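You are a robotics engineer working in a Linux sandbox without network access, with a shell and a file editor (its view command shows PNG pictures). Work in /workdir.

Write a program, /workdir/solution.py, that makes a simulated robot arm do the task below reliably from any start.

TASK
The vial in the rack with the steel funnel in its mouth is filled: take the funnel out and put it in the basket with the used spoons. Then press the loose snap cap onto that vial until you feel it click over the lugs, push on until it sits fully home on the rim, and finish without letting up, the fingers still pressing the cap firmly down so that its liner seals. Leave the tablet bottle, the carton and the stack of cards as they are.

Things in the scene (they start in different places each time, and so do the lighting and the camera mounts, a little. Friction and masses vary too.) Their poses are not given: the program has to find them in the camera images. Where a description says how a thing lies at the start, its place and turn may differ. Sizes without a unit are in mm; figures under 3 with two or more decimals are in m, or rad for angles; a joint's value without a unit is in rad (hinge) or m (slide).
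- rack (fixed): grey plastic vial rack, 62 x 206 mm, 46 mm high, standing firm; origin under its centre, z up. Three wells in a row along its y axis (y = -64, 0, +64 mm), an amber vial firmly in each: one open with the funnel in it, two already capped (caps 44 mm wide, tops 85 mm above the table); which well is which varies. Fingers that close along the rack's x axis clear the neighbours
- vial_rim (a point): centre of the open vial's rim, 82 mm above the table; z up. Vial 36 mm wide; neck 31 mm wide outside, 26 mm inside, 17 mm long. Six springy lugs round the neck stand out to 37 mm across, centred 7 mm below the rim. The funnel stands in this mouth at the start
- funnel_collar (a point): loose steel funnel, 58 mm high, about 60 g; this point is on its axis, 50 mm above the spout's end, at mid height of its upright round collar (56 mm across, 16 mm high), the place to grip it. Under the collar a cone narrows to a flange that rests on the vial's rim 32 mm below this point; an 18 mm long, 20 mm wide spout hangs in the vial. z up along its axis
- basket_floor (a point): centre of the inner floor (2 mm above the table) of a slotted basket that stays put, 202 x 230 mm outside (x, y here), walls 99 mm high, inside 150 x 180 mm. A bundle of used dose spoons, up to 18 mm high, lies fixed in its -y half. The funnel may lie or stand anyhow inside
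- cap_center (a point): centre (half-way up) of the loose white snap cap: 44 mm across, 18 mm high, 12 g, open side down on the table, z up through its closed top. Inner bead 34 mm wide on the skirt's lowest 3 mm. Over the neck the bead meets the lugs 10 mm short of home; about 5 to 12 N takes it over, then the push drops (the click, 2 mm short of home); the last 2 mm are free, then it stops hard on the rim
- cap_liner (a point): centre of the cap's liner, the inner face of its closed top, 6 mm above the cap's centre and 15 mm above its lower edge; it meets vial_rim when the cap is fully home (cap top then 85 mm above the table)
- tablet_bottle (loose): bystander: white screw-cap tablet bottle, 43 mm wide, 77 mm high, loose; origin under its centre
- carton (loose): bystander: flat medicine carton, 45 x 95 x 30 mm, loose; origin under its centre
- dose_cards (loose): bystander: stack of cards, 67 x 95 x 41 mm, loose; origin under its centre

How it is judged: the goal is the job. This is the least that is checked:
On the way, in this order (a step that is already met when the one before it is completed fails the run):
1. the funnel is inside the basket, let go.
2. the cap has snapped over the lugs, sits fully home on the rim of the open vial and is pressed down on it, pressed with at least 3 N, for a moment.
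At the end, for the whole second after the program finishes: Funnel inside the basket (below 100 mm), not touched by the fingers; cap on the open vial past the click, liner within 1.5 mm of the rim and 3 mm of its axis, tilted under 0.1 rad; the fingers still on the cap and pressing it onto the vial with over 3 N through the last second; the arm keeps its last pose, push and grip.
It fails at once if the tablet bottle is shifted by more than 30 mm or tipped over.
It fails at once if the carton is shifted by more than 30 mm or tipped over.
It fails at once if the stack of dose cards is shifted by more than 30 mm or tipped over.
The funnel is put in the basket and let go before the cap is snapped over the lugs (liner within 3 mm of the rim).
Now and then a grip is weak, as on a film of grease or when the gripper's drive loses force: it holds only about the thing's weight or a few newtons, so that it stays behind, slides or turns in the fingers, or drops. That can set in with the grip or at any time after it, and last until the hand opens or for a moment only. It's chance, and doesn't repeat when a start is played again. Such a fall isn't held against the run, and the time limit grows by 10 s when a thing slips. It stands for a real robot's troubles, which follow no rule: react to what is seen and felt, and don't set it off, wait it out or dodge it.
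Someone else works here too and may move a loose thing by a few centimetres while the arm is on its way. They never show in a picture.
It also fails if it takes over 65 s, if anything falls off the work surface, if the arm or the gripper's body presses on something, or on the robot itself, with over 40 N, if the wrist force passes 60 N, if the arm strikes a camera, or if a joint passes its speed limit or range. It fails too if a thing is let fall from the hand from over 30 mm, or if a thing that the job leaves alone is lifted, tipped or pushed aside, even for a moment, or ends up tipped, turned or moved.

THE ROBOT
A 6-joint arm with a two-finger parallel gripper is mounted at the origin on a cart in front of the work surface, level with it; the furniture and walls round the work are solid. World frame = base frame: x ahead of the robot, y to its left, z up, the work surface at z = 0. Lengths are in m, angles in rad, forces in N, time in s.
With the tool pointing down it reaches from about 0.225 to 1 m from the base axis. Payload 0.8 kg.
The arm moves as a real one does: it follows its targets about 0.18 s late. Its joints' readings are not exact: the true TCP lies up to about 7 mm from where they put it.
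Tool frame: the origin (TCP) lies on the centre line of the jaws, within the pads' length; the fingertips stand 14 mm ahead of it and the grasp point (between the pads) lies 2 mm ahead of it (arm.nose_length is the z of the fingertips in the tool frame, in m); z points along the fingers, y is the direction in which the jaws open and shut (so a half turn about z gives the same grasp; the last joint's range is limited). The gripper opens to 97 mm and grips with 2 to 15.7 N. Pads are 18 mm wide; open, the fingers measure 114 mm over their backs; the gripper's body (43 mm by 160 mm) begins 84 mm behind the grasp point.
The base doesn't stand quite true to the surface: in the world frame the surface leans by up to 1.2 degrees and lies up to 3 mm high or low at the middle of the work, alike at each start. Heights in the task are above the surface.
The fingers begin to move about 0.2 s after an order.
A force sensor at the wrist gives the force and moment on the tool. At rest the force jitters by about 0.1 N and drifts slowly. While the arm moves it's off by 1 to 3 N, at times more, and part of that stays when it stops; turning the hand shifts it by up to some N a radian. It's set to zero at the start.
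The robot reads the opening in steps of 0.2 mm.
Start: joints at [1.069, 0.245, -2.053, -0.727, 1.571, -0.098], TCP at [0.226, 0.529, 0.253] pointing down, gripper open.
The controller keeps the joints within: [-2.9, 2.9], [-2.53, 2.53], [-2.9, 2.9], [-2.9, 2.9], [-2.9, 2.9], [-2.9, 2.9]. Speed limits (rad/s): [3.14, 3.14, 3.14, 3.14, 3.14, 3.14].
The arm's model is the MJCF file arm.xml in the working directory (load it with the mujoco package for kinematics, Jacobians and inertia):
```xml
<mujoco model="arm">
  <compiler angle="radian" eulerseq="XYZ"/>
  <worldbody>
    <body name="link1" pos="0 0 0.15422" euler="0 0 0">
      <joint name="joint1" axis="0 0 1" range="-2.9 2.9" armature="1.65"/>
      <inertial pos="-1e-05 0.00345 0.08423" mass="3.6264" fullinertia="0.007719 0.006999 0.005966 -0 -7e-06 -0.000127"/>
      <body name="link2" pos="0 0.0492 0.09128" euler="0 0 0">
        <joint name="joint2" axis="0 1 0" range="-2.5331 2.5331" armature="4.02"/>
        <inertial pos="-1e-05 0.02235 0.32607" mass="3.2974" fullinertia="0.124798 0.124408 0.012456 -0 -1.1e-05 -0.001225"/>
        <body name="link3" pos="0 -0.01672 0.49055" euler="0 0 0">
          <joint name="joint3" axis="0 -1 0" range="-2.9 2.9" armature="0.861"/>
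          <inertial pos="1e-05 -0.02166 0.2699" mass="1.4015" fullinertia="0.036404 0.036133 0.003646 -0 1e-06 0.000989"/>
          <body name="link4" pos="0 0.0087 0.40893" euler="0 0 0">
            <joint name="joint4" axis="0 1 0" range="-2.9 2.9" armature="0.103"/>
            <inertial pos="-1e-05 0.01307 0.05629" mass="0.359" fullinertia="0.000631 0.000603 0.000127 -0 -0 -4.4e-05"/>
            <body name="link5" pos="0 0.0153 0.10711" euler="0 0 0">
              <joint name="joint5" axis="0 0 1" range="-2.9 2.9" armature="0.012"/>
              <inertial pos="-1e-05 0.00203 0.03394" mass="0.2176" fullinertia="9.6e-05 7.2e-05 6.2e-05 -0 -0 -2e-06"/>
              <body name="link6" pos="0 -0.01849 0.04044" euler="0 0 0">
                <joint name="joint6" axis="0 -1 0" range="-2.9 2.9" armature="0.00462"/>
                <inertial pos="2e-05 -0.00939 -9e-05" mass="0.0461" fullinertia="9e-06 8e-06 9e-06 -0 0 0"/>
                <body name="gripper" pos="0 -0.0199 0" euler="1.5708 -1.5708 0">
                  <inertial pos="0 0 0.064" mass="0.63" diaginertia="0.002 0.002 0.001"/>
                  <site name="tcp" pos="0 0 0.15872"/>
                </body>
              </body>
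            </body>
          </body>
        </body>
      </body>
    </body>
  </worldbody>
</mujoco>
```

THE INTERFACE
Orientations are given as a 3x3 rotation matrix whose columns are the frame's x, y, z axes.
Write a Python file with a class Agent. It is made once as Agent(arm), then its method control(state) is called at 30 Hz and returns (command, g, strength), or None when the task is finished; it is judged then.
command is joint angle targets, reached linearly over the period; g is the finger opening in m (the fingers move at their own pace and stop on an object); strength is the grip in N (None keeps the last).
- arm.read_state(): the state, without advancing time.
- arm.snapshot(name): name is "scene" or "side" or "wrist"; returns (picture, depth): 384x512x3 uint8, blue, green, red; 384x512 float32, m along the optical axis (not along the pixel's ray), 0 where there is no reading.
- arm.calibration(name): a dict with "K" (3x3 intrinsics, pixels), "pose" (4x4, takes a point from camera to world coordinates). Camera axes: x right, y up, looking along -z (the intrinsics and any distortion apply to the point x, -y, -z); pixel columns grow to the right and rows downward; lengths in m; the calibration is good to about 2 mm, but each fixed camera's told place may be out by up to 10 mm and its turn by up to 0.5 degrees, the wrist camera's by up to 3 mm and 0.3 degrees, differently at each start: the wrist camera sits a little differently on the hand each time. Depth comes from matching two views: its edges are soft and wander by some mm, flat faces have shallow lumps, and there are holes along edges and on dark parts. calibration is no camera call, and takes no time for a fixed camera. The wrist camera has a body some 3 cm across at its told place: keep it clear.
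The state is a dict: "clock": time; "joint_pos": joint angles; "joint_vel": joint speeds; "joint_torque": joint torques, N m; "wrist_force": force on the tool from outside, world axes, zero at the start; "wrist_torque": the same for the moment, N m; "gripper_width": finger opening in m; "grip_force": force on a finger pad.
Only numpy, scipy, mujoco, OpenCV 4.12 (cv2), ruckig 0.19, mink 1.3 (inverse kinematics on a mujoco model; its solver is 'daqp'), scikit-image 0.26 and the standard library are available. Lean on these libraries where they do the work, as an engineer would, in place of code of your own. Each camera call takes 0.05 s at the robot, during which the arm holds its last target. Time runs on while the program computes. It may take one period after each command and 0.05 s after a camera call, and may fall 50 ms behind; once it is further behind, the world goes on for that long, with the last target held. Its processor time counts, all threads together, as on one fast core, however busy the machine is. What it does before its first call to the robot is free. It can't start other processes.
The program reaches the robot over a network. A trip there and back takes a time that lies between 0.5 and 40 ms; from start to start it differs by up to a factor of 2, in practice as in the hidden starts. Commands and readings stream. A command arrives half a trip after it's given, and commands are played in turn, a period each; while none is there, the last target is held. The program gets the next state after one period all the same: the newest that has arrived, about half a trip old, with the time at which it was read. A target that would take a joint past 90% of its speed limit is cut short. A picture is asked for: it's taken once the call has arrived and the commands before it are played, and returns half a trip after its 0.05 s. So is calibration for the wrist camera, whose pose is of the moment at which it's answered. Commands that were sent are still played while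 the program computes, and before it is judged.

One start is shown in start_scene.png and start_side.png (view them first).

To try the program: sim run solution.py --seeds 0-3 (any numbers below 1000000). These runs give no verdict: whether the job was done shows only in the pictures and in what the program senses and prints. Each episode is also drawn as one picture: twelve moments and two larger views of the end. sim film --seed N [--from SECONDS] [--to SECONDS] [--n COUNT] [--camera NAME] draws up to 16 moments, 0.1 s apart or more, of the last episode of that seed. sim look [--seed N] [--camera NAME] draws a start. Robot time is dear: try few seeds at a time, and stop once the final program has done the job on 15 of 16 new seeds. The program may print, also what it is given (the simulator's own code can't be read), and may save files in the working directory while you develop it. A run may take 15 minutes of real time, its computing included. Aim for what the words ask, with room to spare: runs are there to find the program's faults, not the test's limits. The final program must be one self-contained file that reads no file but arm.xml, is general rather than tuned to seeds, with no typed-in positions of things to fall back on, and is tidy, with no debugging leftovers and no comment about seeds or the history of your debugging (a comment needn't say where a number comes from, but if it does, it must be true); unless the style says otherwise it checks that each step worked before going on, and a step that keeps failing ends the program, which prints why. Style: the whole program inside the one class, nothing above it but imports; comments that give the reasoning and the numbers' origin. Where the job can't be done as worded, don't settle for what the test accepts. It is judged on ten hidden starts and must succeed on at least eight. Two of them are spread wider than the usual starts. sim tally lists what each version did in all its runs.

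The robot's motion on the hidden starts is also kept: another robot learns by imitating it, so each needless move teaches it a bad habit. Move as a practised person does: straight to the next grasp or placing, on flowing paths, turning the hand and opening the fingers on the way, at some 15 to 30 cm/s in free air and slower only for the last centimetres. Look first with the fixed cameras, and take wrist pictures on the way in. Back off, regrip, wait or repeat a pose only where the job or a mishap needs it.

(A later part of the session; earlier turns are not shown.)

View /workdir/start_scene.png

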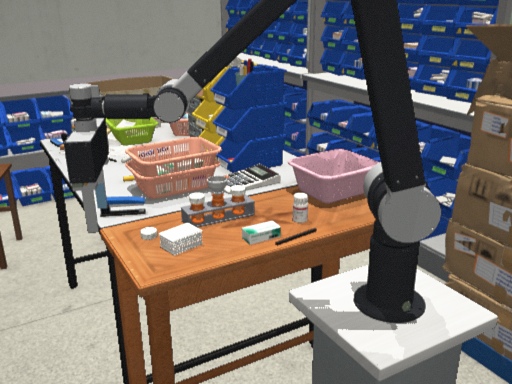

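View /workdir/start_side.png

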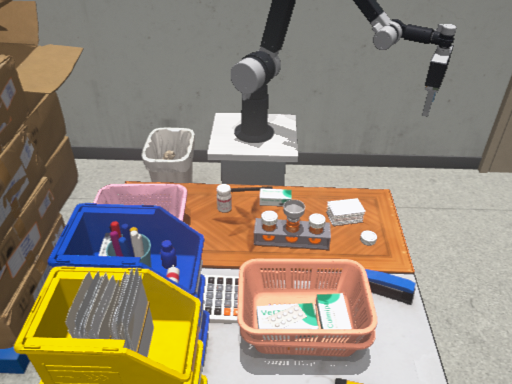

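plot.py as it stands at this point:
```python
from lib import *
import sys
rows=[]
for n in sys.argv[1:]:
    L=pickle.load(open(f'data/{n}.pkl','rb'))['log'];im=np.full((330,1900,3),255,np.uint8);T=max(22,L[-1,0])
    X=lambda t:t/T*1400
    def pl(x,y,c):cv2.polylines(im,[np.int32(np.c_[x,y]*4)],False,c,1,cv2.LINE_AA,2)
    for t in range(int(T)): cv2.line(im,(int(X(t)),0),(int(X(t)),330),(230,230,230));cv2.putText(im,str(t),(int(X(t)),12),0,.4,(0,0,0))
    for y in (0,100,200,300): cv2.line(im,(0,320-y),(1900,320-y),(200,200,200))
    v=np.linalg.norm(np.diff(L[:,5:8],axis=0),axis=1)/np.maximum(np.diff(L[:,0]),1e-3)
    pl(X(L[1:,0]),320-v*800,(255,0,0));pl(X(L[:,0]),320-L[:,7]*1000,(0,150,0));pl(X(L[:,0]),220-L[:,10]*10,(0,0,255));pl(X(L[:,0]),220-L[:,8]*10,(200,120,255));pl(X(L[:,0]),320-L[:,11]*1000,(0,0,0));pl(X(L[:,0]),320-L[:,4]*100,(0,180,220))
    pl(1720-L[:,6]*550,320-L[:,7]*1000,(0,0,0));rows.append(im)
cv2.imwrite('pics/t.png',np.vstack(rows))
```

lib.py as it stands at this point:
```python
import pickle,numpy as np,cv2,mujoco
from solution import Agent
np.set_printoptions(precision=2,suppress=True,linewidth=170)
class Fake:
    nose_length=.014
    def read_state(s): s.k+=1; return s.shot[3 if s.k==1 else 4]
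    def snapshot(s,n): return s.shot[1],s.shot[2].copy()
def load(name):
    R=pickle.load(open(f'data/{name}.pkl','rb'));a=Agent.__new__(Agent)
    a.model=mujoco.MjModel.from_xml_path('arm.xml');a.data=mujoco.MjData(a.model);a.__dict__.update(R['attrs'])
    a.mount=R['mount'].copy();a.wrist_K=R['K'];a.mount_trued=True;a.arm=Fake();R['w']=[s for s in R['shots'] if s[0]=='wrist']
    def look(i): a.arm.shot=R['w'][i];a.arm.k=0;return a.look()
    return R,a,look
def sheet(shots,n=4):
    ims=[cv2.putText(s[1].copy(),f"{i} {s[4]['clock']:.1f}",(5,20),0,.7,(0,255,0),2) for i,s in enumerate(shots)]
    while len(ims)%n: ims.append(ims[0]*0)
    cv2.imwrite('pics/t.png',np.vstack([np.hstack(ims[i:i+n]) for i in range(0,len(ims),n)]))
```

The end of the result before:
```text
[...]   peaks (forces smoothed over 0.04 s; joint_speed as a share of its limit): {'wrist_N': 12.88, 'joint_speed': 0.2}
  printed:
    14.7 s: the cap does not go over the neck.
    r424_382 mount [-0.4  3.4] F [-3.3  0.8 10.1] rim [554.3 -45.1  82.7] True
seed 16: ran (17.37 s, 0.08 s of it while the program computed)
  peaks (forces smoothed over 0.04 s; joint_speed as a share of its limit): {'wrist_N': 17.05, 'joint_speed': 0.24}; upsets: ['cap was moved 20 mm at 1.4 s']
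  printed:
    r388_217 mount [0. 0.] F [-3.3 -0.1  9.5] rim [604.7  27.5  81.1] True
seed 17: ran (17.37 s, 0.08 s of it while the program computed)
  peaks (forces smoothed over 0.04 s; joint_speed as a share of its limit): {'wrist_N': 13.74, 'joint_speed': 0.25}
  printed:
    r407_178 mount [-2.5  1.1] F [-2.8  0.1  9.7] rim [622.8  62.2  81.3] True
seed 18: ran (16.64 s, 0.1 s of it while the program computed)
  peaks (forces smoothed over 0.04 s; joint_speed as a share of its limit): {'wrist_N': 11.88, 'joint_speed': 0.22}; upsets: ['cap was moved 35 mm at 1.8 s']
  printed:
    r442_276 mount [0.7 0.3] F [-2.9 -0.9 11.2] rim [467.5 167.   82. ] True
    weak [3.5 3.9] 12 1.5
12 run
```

```bash
cd /workdir; python plot.py r440_216 r475_282 r568_263 r424_382 r388_217; cp pics/t.png pics/p.png; cat > show.py <<'E'
from lib import *
import sys
S=[]
for n in sys.argv[1:]:
    n,i=n.split(':');R,a,look=load(n);print(n);print('\n'.join(R['fits']));S+=R['w'][int(i):][:12]
sheet(S)
E
python show.py r475_282:5 r440_216:6 r424_382:6 r576_391:99
```

View /workdir/pics/t.png

View /workdir/pics/p.png

```text
r475_282
2.87 funnel [533.7   6.8 111.9] d[  1.2   2.8 -12.1] ax[-0.9  2.7] A21.7 s0.99 hand[512.7  33.4 204.1] 8ms
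4.22 funnel [534.    7.6 113.1] d[0.2 0.8 1.2] ax[0.4 1.7] A23.5 s1.00 hand[534.1   6.8 113.5] 8ms
vial [533.4   6.8  81.1] d[-0.6 -0.8  0. ]
6.07 funnel [ 468.8 -151.6  156.2] d[ 0.1  0.1 -0.1] ax[-1.2  2.8] A23.3 s1.00 hand[ 468.8 -152.5  156.7] 8ms
9.49 cap [479.1 297.6  13.1] d[  3.7  15.2 -11.5] ax[1.1 0.3] A14.8 s1.00 hand[471.4 222.1 127.5] 12ms
10.14 cap [479.  295.9  13.6] d[-0.1 -1.7  0.5] ax[ 1.2 -0.7] A6.8 s1.00 hand[478.2 294.2  60.6] 4ms
12.65 cap None [523.1  83.6 124.4] hand[523.1  83.6 124.4] 4ms
13.20 cap None [533.4   6.8  94.1] hand[526.3  37.2 130.5] 3ms
13.20 cap None [448.4  -5.6  17.5] hand[526.3  37.2 130.5] 12ms
14.17 cap None [526.4 162.4  15.1] hand[528.8 111.5 138.7] 4ms
14.17 cap None [436.4  90.4  16.5] hand[528.8 111.5 138.7] 16ms
14.32 cap None [533.4   6.8  94.1] hand[528.3 137.8 138.1] 0ms
14.32 cap None [613.4 291.4  12.9] hand[528.3 137.8 138.1] 12ms
15.46 cap None [445.4 -20.6  17.9] hand[472.2  33.2 131.5] 16ms
15.46 cap None [454.4  -8.6  17.2] hand[472.2  33.2 131.5] 12ms
15.77 cap [528.9  28.7  99.4] d[-4.5 21.9  5.3] ax[ 2.5 -6.4] A12.2 s1.00 hand[455.2  -0.8 132.4] 15ms
16.42 cap [529.7  35.6  99.8] d[0.8 6.9 0.4] ax[ 2.  -7.4] A11.3 s0.80 hand[486.1   8.9 136.1] 16ms
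16.93 cap None [529.7  35.6  99.8] hand[528.3  33.2 137.9] 12ms
16.93 cap None [451.4  -5.6  17.2] hand[528.3  33.2 137.9] 16ms
17.48 cap None [533.4   6.8  94.1] hand[529.4  35.5 127.3] 0ms
17.48 cap None [451.4  -8.6  17.7] hand[529.4  35.5 127.3] 15ms
r440_216
2.46 funnel [531.7 144.8 111.3] d[ 7.1 -6.2  2.1] ax[-1.3  2.5] A22.5 s1.00 hand[503.3 173.7 189.6] 12ms
3.67 funnel [532.2 146.3 112.7] d[0.5 1.5 1.4] ax[-0.2  3.2] A23.1 s1.00 hand[532.3 145.  113. ] 8ms
vial [530.4 145.9  80.7] d[-1.8 -0.5  0. ]
6.15 funnel [ 554.9 -201.2  152. ] d[ 0.1 -0.1  0. ] ax[-0.4  2.6] A23.0 s1.00 hand[ 554.9 -202.5  152.2] 8ms
9.51 cap [449.3 206.4  15.6] d[  9.2 -10.2   2.6] ax[0.  1.5] A14.0 s0.99 hand[454.2 157.1 132.8] 12ms
10.08 cap [450.2 207.   16.4] d[0.9 0.7 0.8] ax[0.9 1.1] A14.0 s1.00 hand[449.5 211.1  81.6] 8ms
12.07 cap [485.2 181.4 121.7] d[ 0.3  0.7 -0.8] ax[0.6 1.6] A13.9 s1.00 hand[484.9 180.6 122.6] 8ms
13.22 cap [532.1 145.7  97.7] d[-0.   0.2 -1.9] ax[0.3 0.5] A14.0 s1.00 hand[532.2 145.6  99.5] 8ms
vial [529.9 145.7  80.7] d[-0.5 -0.2  0. ]
13.96 cap [530.3 145.4 102.4] d[-0.1 -0.  -1.9] ax[-0.6  0.9] A14.1 s1.00 hand[530.3 145.4 104.3] 4ms
16.57 cap [531.2 145.4  83.3] d[-0.   0.  -1.9] ax[-0.5  1.5] A14.1 s1.00 hand[531.3 145.4  85.1] 8ms
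r424_382
3.02 funnel [552.3 -43.7 114.1] d[ 4.5 -3.3  1.7] ax[1.  3.3] A21.8 s1.00 hand[528.9 -12.6 192.6] 12ms
4.22 funnel [549.9 -42.2 114.7] d[-2.4  1.5  0.6] ax[0.7 2.7] A22.8 s1.00 hand[553.  -43.8 115.8] 8ms
vial [551.  -43.8  82.7] d[ 1.1 -1.6  0. ]
6.09 funnel [ 474.6 -208.2  156.5] d[ 3.1 -1.5 -0.5] ax[-1.7  3.9] A22.3 s1.00 hand[ 474.6 -208.3  158.2] 7ms
10.03 cap [428.7 376.7  14.8] d[ 3.9 -6.   1.3] ax[0.1 0.8] A13.1 s0.99 hand[425.9 327.4 124. ] 12ms
10.53 cap [429.3 377.2  15.7] d[0.6 0.5 1. ] ax[1.1 1.6] A14.1 s1.00 hand[425.3 376.1  62.6] 8ms
13.54 cap [533.1  22.  128. ] d[ 0.2 -0.2 -1. ] ax[0.6 1.4] A14.0 s1.00 hand[532.9  22.2 128.9] 12ms
14.74 cap [552.8 -44.1  99.9] d[-0.  -0.2 -0.9] ax[-0.1  0.6] A14.2 s1.00 hand[552.8 -43.9 100.8] 8ms
vial [554.3 -45.1  82.7] d[ 3.3 -1.3  0. ]
15.52 cap [550.5 -43.7 104.3] d[-0.1 -0.2 -1. ] ax[0.8 1.8] A14.2 s1.00 hand[550.7 -43.5 105.2] 7ms
18.68 cap [555.7 -45.3  85.3] d[ 0.1 -0.3 -0.9] ax[0.8 0.3] A14.4 s1.00 hand[555.6 -45.   86.3] 12ms
r576_391
2.98 funnel [547.8 -35.3 111.4] d[-0.8 -4.4 -1.4] ax[0.6 1.4] A22.5 s1.00 hand[529.3  -1.7 192.6] 8ms
4.22 funnel [547.9 -33.4 113.1] d[0.1 1.9 1.8] ax[1.1 1.4] A23.3 s1.00 hand[548.1 -35.3 112.9] 11ms
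vial [546.  -33.8  81.1] d[-1.9 -0.4  0. ]
6.06 funnel [ 523.8 -203.   154. ] d[ 0.1  0.1 -0.1] ax[0.3 1.2] A23.1 s1.00 hand[ 524.1 -205.   153.8] 8ms
10.03 cap [563.7 390.2  12.5] d[-12.8  -1.5  -2.1] ax[0.3 0.7] A14.1 s1.00 hand[571.1 333.2 124.4] 11ms
10.53 cap [564.  390.7  13.3] d[0.3 0.6 0.8] ax[0.3 0.3] A14.0 s1.00 hand[571.7 391.   62.4] 14ms
13.50 cap [548.9  46.3 121.8] d[ 0.2  0.1 -1.1] ax[ 2.1 -0.1] A14.1 s1.00 hand[548.7  46.3 122.9] 8ms
16.57 cap [546.8 -33.9  83.8] d[ 0.1  0.2 -1. ] ax[1. 1.] A14.3 s1.00 hand[546.7 -34.1  84.8] 8ms
```

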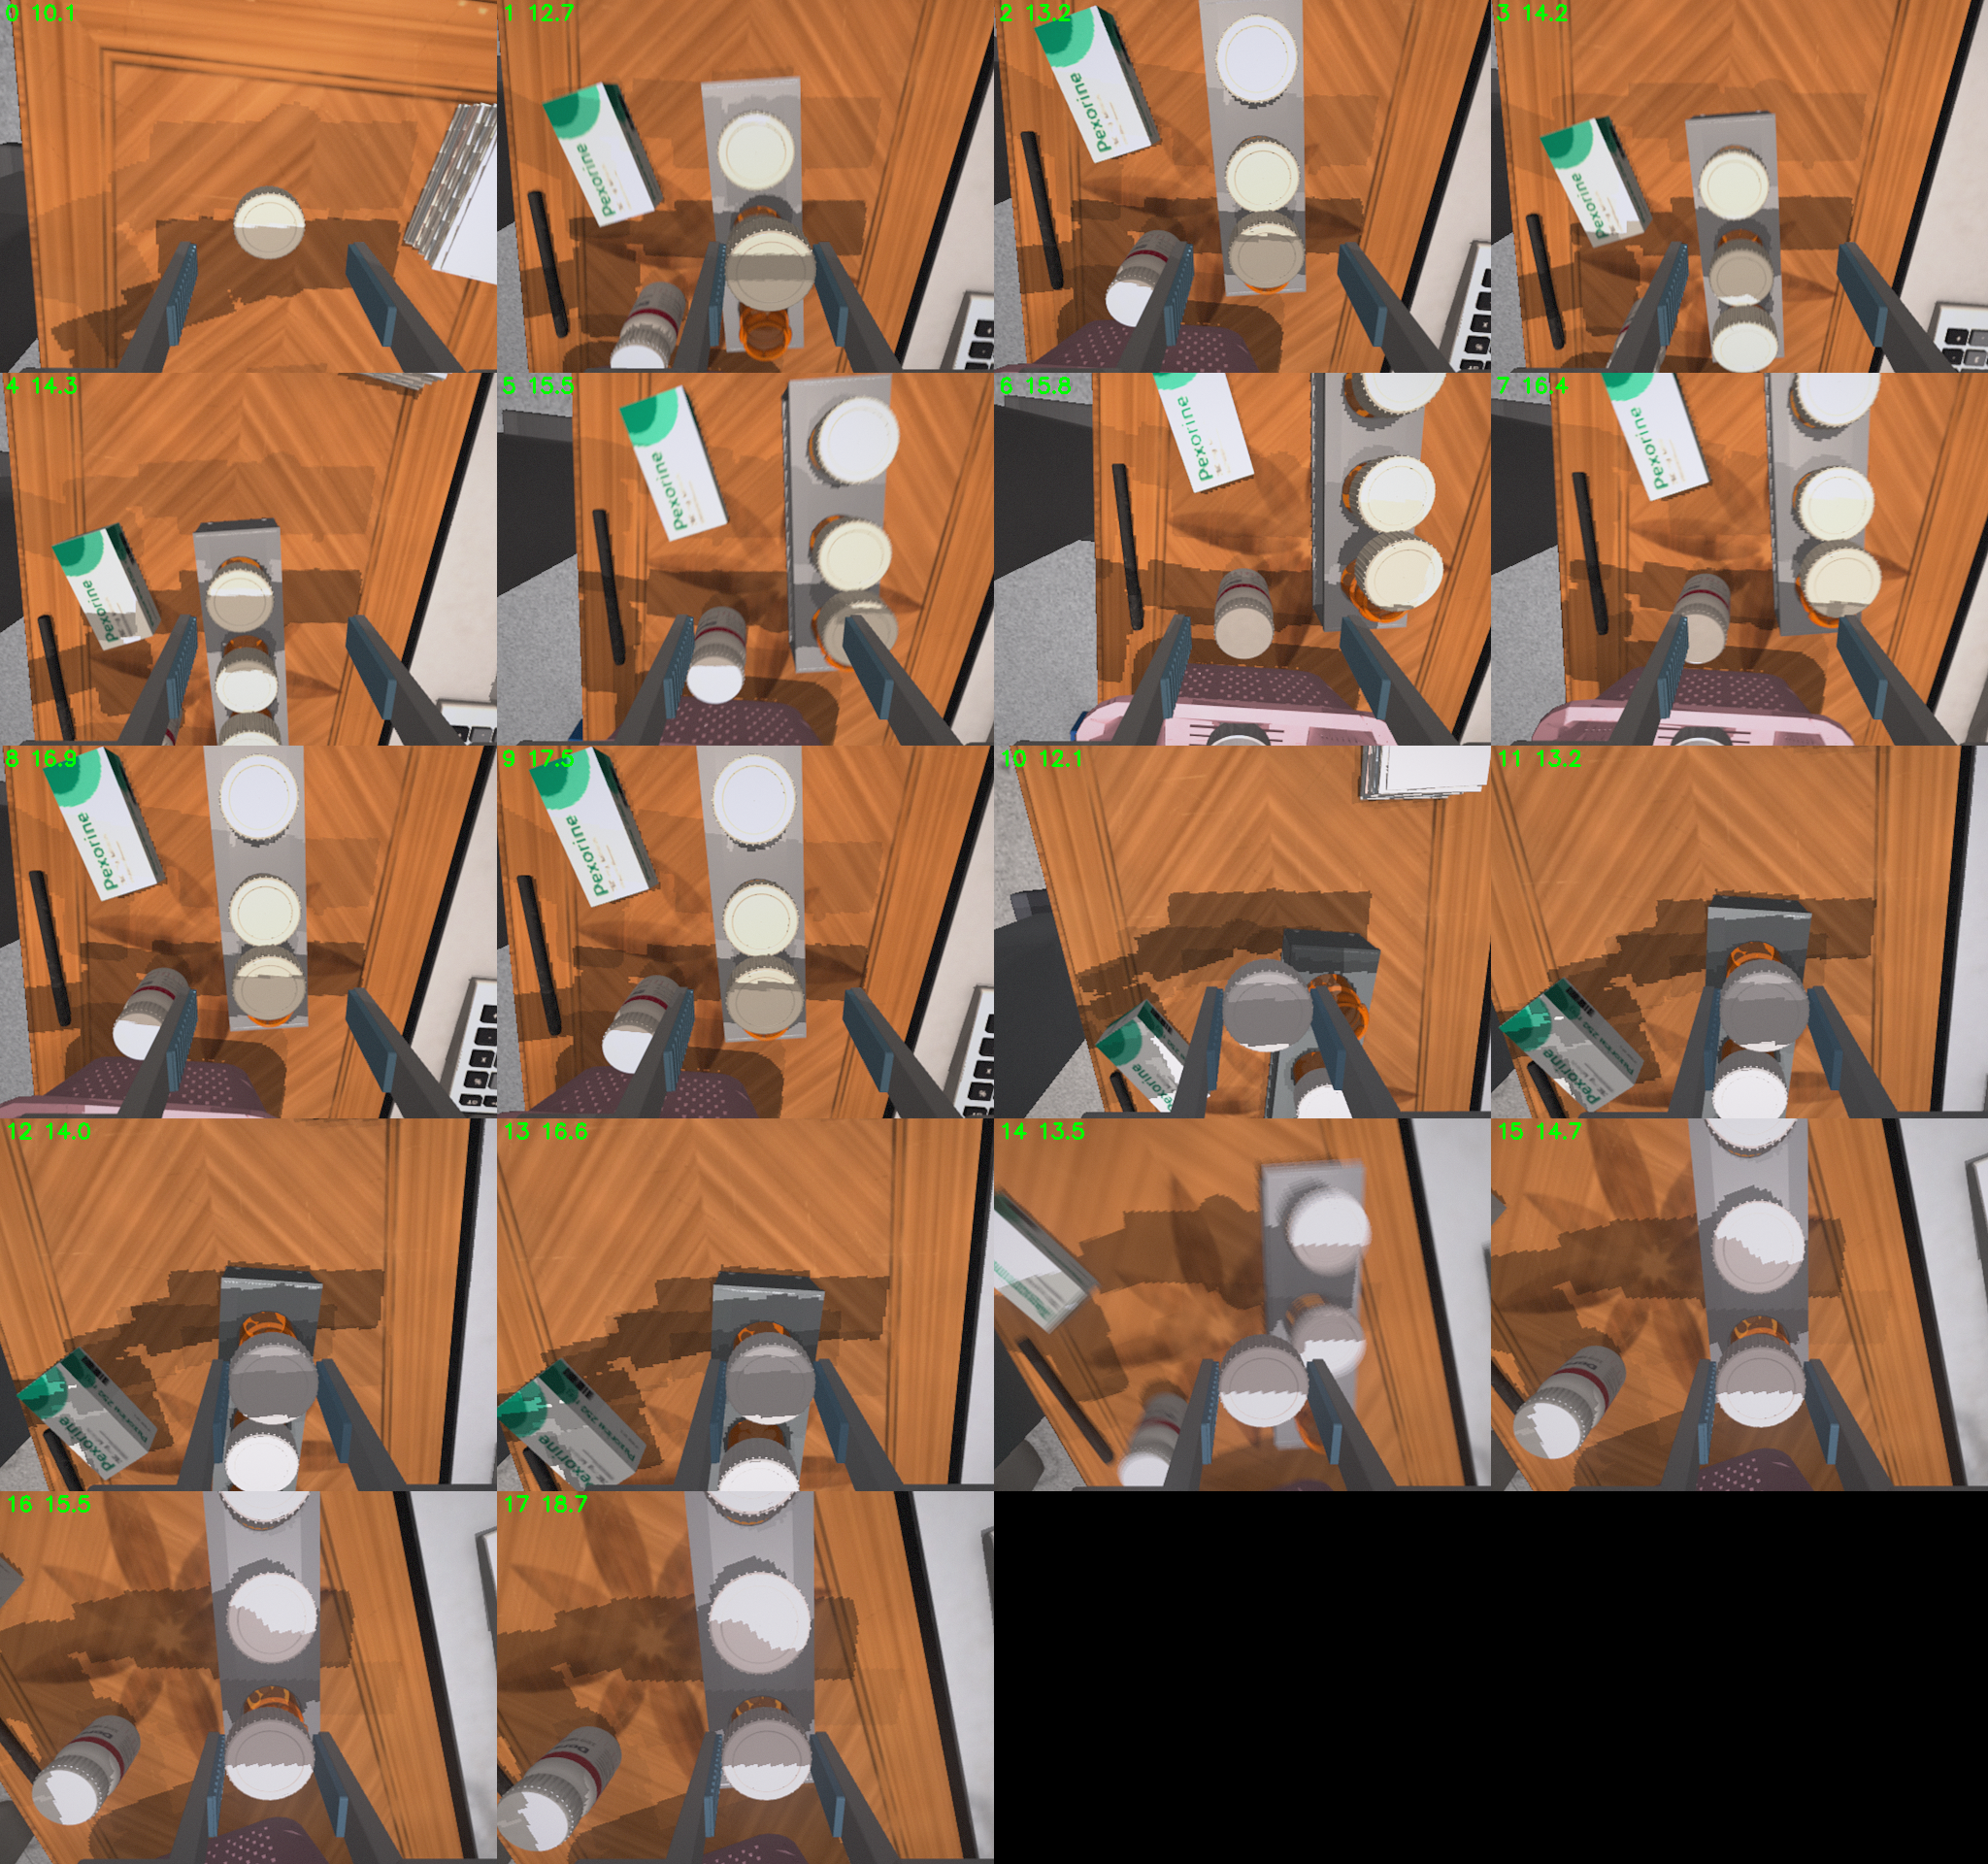

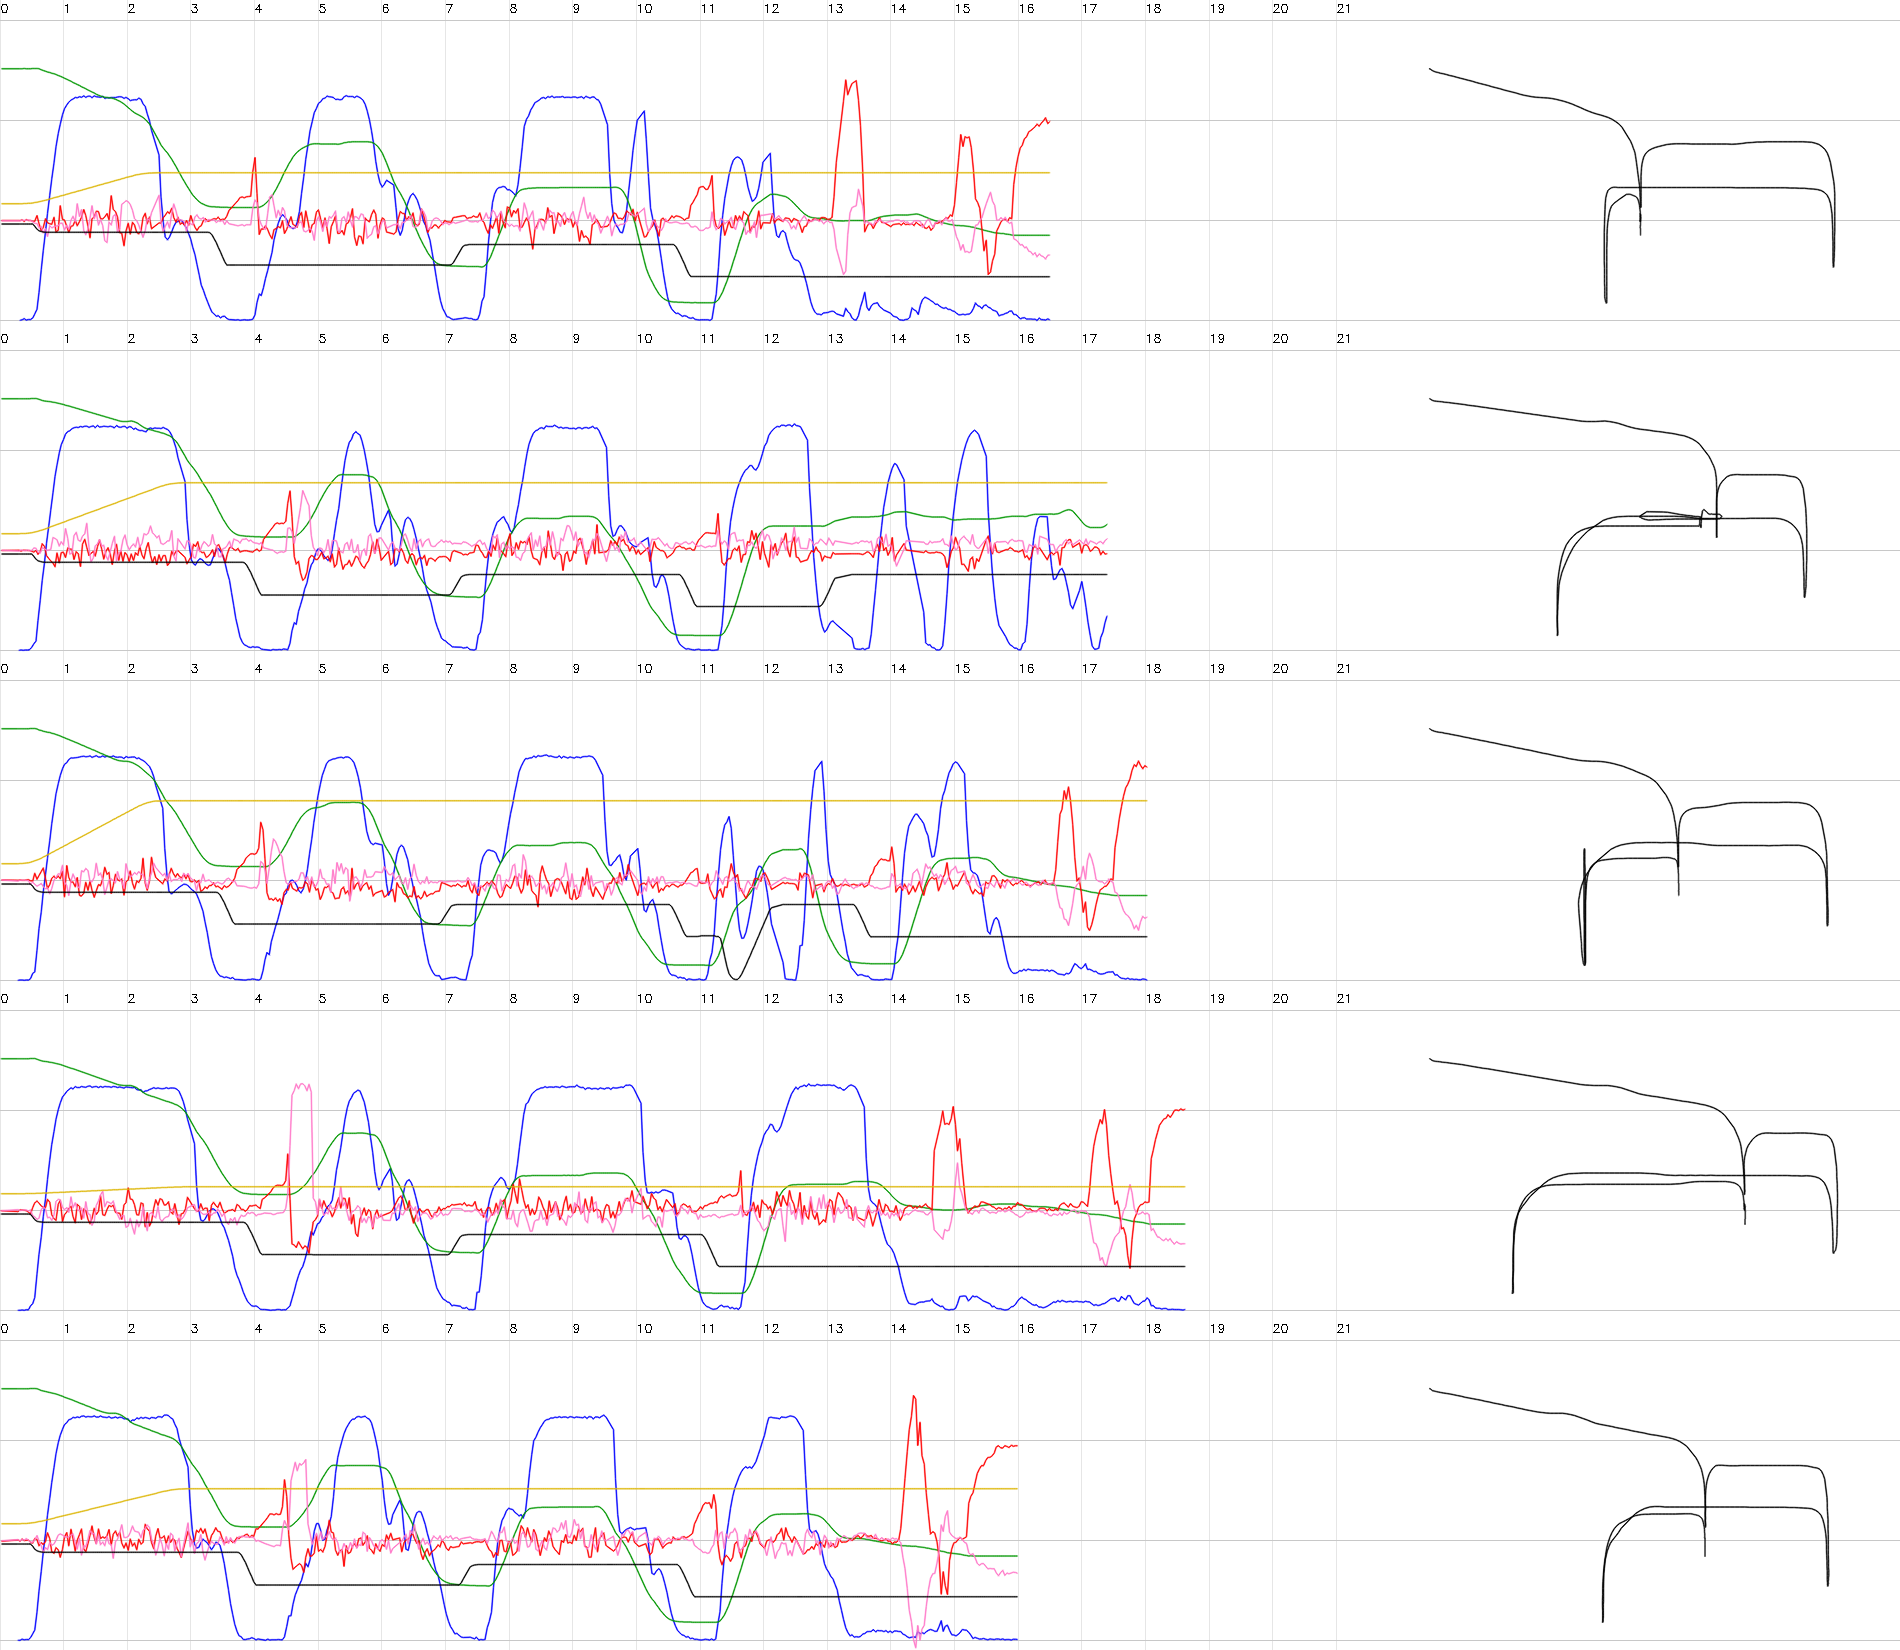

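```bash
cd /workdir; cat > v11.py <<'E'
from lib import *
import glob
for f in sorted(glob.glob('data/r*.pkl')):
    R,a,look=load(f[5:-4]);L=R['log'];rim=a.rim
    k=np.flatnonzero((L[:,0]>11)&(np.linalg.norm(L[:,5:7]-rim[:2],axis=1)<.006)&(L[:,7]<rim[2]+.0195))
    e=(L[k[0],5:7]-L[k[0],1:3])*1e3 if len(k) else None
    k=np.flatnonzero((L[:,0]>3.5)&(L[:,0]<5.5)&(L[:,11]<.06)&(L[:,7]<rim[2]+.052));e2=((L[k,5]-L[k,1])*1e3).min().round(1)
    o=[]
    for s in R['shots'][:2]:
        v=a.view(s[1],s[2],**s[5]);h=cv2.cvtColor(s[1],cv2.COLOR_BGR2HSV).astype(int)
        b=a.in_basket(v.xyz*1.0)&(v.xyz[...,2]>.04)&(v.xyz[...,2]<.09);fu=(np.linalg.norm(v.xyz-rim-[0,0,.03],axis=2)<.03)
        c=(np.linalg.norm(v.xyz[...,:2]-a.cap[:2],axis=2)<.016)&(v.xyz[...,2]>0)
        w=(abs(v.xyz[...,2])<.012)&a.over_table(v,-.03)
        o.append(f"pinkH{np.percentile((h[b,0]+90)%180-90,[20,80])} S{np.percentile(h[b,1],[20,80])} fun{np.percentile(h[fu,1],70):.0f} cap{np.percentile(h[c,1],70):.0f} wood{np.median(h[w,0]):.0f},{np.percentile(h[w,1],20):.0f}")
    print(f[5:-4],e,e2,*o)
R,a,look=load('r424_382');L=R['log']
for r in L[(L[:,0]>4)&(L[:,0]<5.2)|(L[:,0]>13.9)&(L[:,0]<14.8)][::2]:print(r[0].round(2),r[1:4]*1e3,(r[5:8]-r[1:4])*1e3,r[8:11])
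E
python v11.py
```

```text
r371_285 [ 1.05 -0.12] -3.9 pinkH[-5. -4.] S[65. 69.] fun21 cap2 wood12,158 pinkH[-7. -6.] S[74. 76.] fun24 cap32 wood13,181
r381_213 [0.25 0.18] -4.1 pinkH[-9. -7.] S[54. 64.] fun10 cap28 wood12,149 pinkH[-11. -11.] S[65. 67.] fun7 cap18 wood12,150
r387_356 [1.75 0.07] -2.7 pinkH[-10.  -8.] S[62. 64.] fun18 cap2 wood12,148 pinkH[-15. -14.] S[67. 69.] fun23 cap9 wood13,173
r388_217 [0.24 0.05] -1.8 pinkH[-10.  -6.] S[40.4 66.2] fun14 cap1 wood13,131 pinkH[-9. -8.] S[68. 70.] fun10 cap5 wood13,171
r407_178 [-0.05  0.05] -2.5 pinkH[-3. -2.] S[70. 72.] fun29 cap44 wood12,159 pinkH[-5. -4.] S[77. 79.] fun24 cap47 wood13,187
r424_382 [ 2.15 -0.28] -0.2 pinkH[-9. -7.] S[60.6 64. ] fun9 cap6 wood12,147 pinkH[-11.  -9.] S[66. 69.] fun4 cap8 wood13,177
r440_216 [1.64 0.39] -3.7 pinkH[-8. -6.] S[59. 64.] fun20 cap22 wood13,118 pinkH[-13. -11.] S[64. 66.] fun12 cap4 wood13,155
r442_276 [0.14 0.13] -3.5 pinkH[-5. -4.] S[62. 66.] fun19 cap33 wood12,133 pinkH[-9. -8.] S[69. 71.] fun7 cap10 wood13,175
r443_369 [1.41 0.08] -2.5 pinkH[-9. -7.] S[55.  60.2] fun12 cap4 wood13,150 pinkH[-12. -11.] S[58. 68.] fun15 cap10 wood13,142
r446_248 [ 1.87 -0.44] -3.0 pinkH[-10.  -8.] S[53.4 59. ] fun7 cap6 wood12,129 pinkH[-12. -11.] S[64. 66.] fun10 cap5 wood13,170
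r447_199 [0.49 0.1 ] -2.5 pinkH[-7. -5.] S[61.4 65. ] fun19 cap3 wood12,149 pinkH[-10.  -9.] S[66. 69.] fun18 cap8 wood13,169
r452_290 [0.9  0.15] -3.2 pinkH[-5. -3.] S[57.8 65. ] fun15 cap14 wood12,144 pinkH[-7. -7.] S[67. 69.] fun23 cap21 wood12,155
r470_273 [1.62 0.19] -1.0 pinkH[-2. -1.] S[63. 67.] fun21 cap13 wood13,153 pinkH[-7. -6.] S[72. 73.] fun9 cap28 wood13,179
r475_282 None -2.8 pinkH[-2. -1.] S[69. 72.] fun26 cap42 wood12,158 pinkH[-5. -4.] S[66.6 73. ] fun16 cap23 wood13,171
r493_367 [1.96 0.3 ] -2.4 pinkH[-10.  -8.] S[57. 60.] fun23 cap12 wood13,153 pinkH[-13. -11.] S[55. 66.] fun10 cap1 wood13,170
r541_303 [0.1  0.19] -5.5 pinkH[-11.  -7.] S[35. 61.] fun11 cap4 wood12,144 pinkH[-12. -11.] S[64. 67.] fun6 cap3 wood13,66
r553_208 [0.14 0.25] -3.6 pinkH[-10.  -8.] S[58. 61.] fun10 cap2 wood13,151 pinkH[-13. -12.] S[64. 66.] fun11 cap5 wood13,171
r568_263 [0.16 0.14] -3.3 pinkH[-9. -8.] S[61. 64.] fun4 cap4 wood12,151 pinkH[-11. -10.] S[66. 68.] fun5 cap8 wood13,163
r576_391 [0.12 0.09] -3.0 pinkH[-8. -7.] S[55. 61.] fun10 cap6 wood12,133 pinkH[-9. -8.] S[70. 72.] fun10 cap16 wood13,175
4.02 [552.27 -43.71 115.1 ] [ 0.85 -0.11  0.9 ] [-0.53  0.12  0.52]
4.08 [552.27 -43.71 115.1 ] [ 0.71 -0.09  0.78] [-0.39  0.2   0.18]
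4.15 [552.27 -43.71 115.13] [ 0.69 -0.12  0.71] [-0.25  0.17  1.24]
4.28 [552.27 -43.71 115.77] [ 0.69 -0.11  0.06] [-0.41  0.27  2.23]
4.35 [552.27 -43.71 117.97] [ 0.7  -0.11 -2.12] [-0.29  0.24  2.52]
4.42 [552.27 -43.71 121.18] [ 0.69 -0.1  -5.35] [-0.24  0.24  2.48]
4.48 [552.27 -43.71 124.51] [ 0.71 -0.1  -8.65] [0.22 0.09 3.  ]
4.55 [552.27 -43.71 128.05] [  0.44  -0.1  -12.18] [ 6.47 -0.96  1.15]
4.62 [552.27 -43.71 132.76] [  0.    -0.19 -15.69] [11.98 -2.32 -3.46]
4.68 [552.27 -43.71 139.79] [ -0.05  -0.23 -20.14] [12.15 -1.91 -3.13]
4.75 [552.27 -43.71 149.  ] [ -0.08  -0.26 -25.85] [12.67 -1.46 -3.84]
4.82 [552.18 -43.89 158.41] [ -0.25  -0.03 -30.73] [11.96 -1.57 -3.7 ]
4.88 [551.56 -45.12 166.19] [  0.1    1.24 -32.37] [11.83 -1.83 -2.48]
4.95 [549.89 -48.48 172.01] [ -1.9    5.28 -32.87] [ 0.83 -0.57 -0.92]
5.02 [546.71 -54.84 175.44] [ -0.76  11.72 -29.34] [1.15 0.22 1.03]
5.08 [541.95 -64.39 176.65] [  3.24  19.87 -22.93] [-0.52 -0.21  0.96]
5.15 [535.64 -77.04 176.79] [  9.44  29.04 -15.28] [-0.33  0.53  0.1 ]
13.91 [550.76 -43.55 106.39] [-1.68  5.82 15.05] [-0.51  0.77  0.62]
13.98 [550.74 -43.53 104.19] [-0.84  2.8  12.84] [-0.82 -0.15 -0.09]
14.04 [550.73 -43.52 103.65] [-0.3   1.33  8.71] [-0.54  0.76 -0.2 ]
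14.11 [550.73 -43.52 103.64] [0.26 0.65 4.87] [-0.64  0.09 -0.4 ]
14.18 [550.73 -43.52 102.84] [0.64 0.31 3.2 ] [-0.34 -0.41 -0.55]
14.24 [550.73 -43.52 102.04] [0.99 0.17 2.85] [-0.34 -0.36  0.31]
14.31 [550.73 -43.52 101.24] [1.33 0.07 3.21] [-0.21 -0.35  0.46]
14.38 [550.73 -43.52 100.44] [ 1.62 -0.05  3.61] [0.03 0.05 0.37]
14.44 [550.73 -43.52  99.64] [ 1.81 -0.13  3.81] [-0.09  0.4   0.47]
14.51 [550.73 -43.52  98.84] [ 1.97 -0.22  3.94] [-0.16 -0.    0.49]
14.58 [550.73 -43.52  98.04] [ 2.15 -0.28  3.99] [-0.43 -0.01  0.35]
14.64 [550.73 -43.52  97.24] [ 2.11 -0.32  3.93] [-0.08  0.06  0.02]
14.78 [550.73 -43.52 101.05] [ 2.46 -0.42 -0.47] [-2.64 -0.11  8.67]
```

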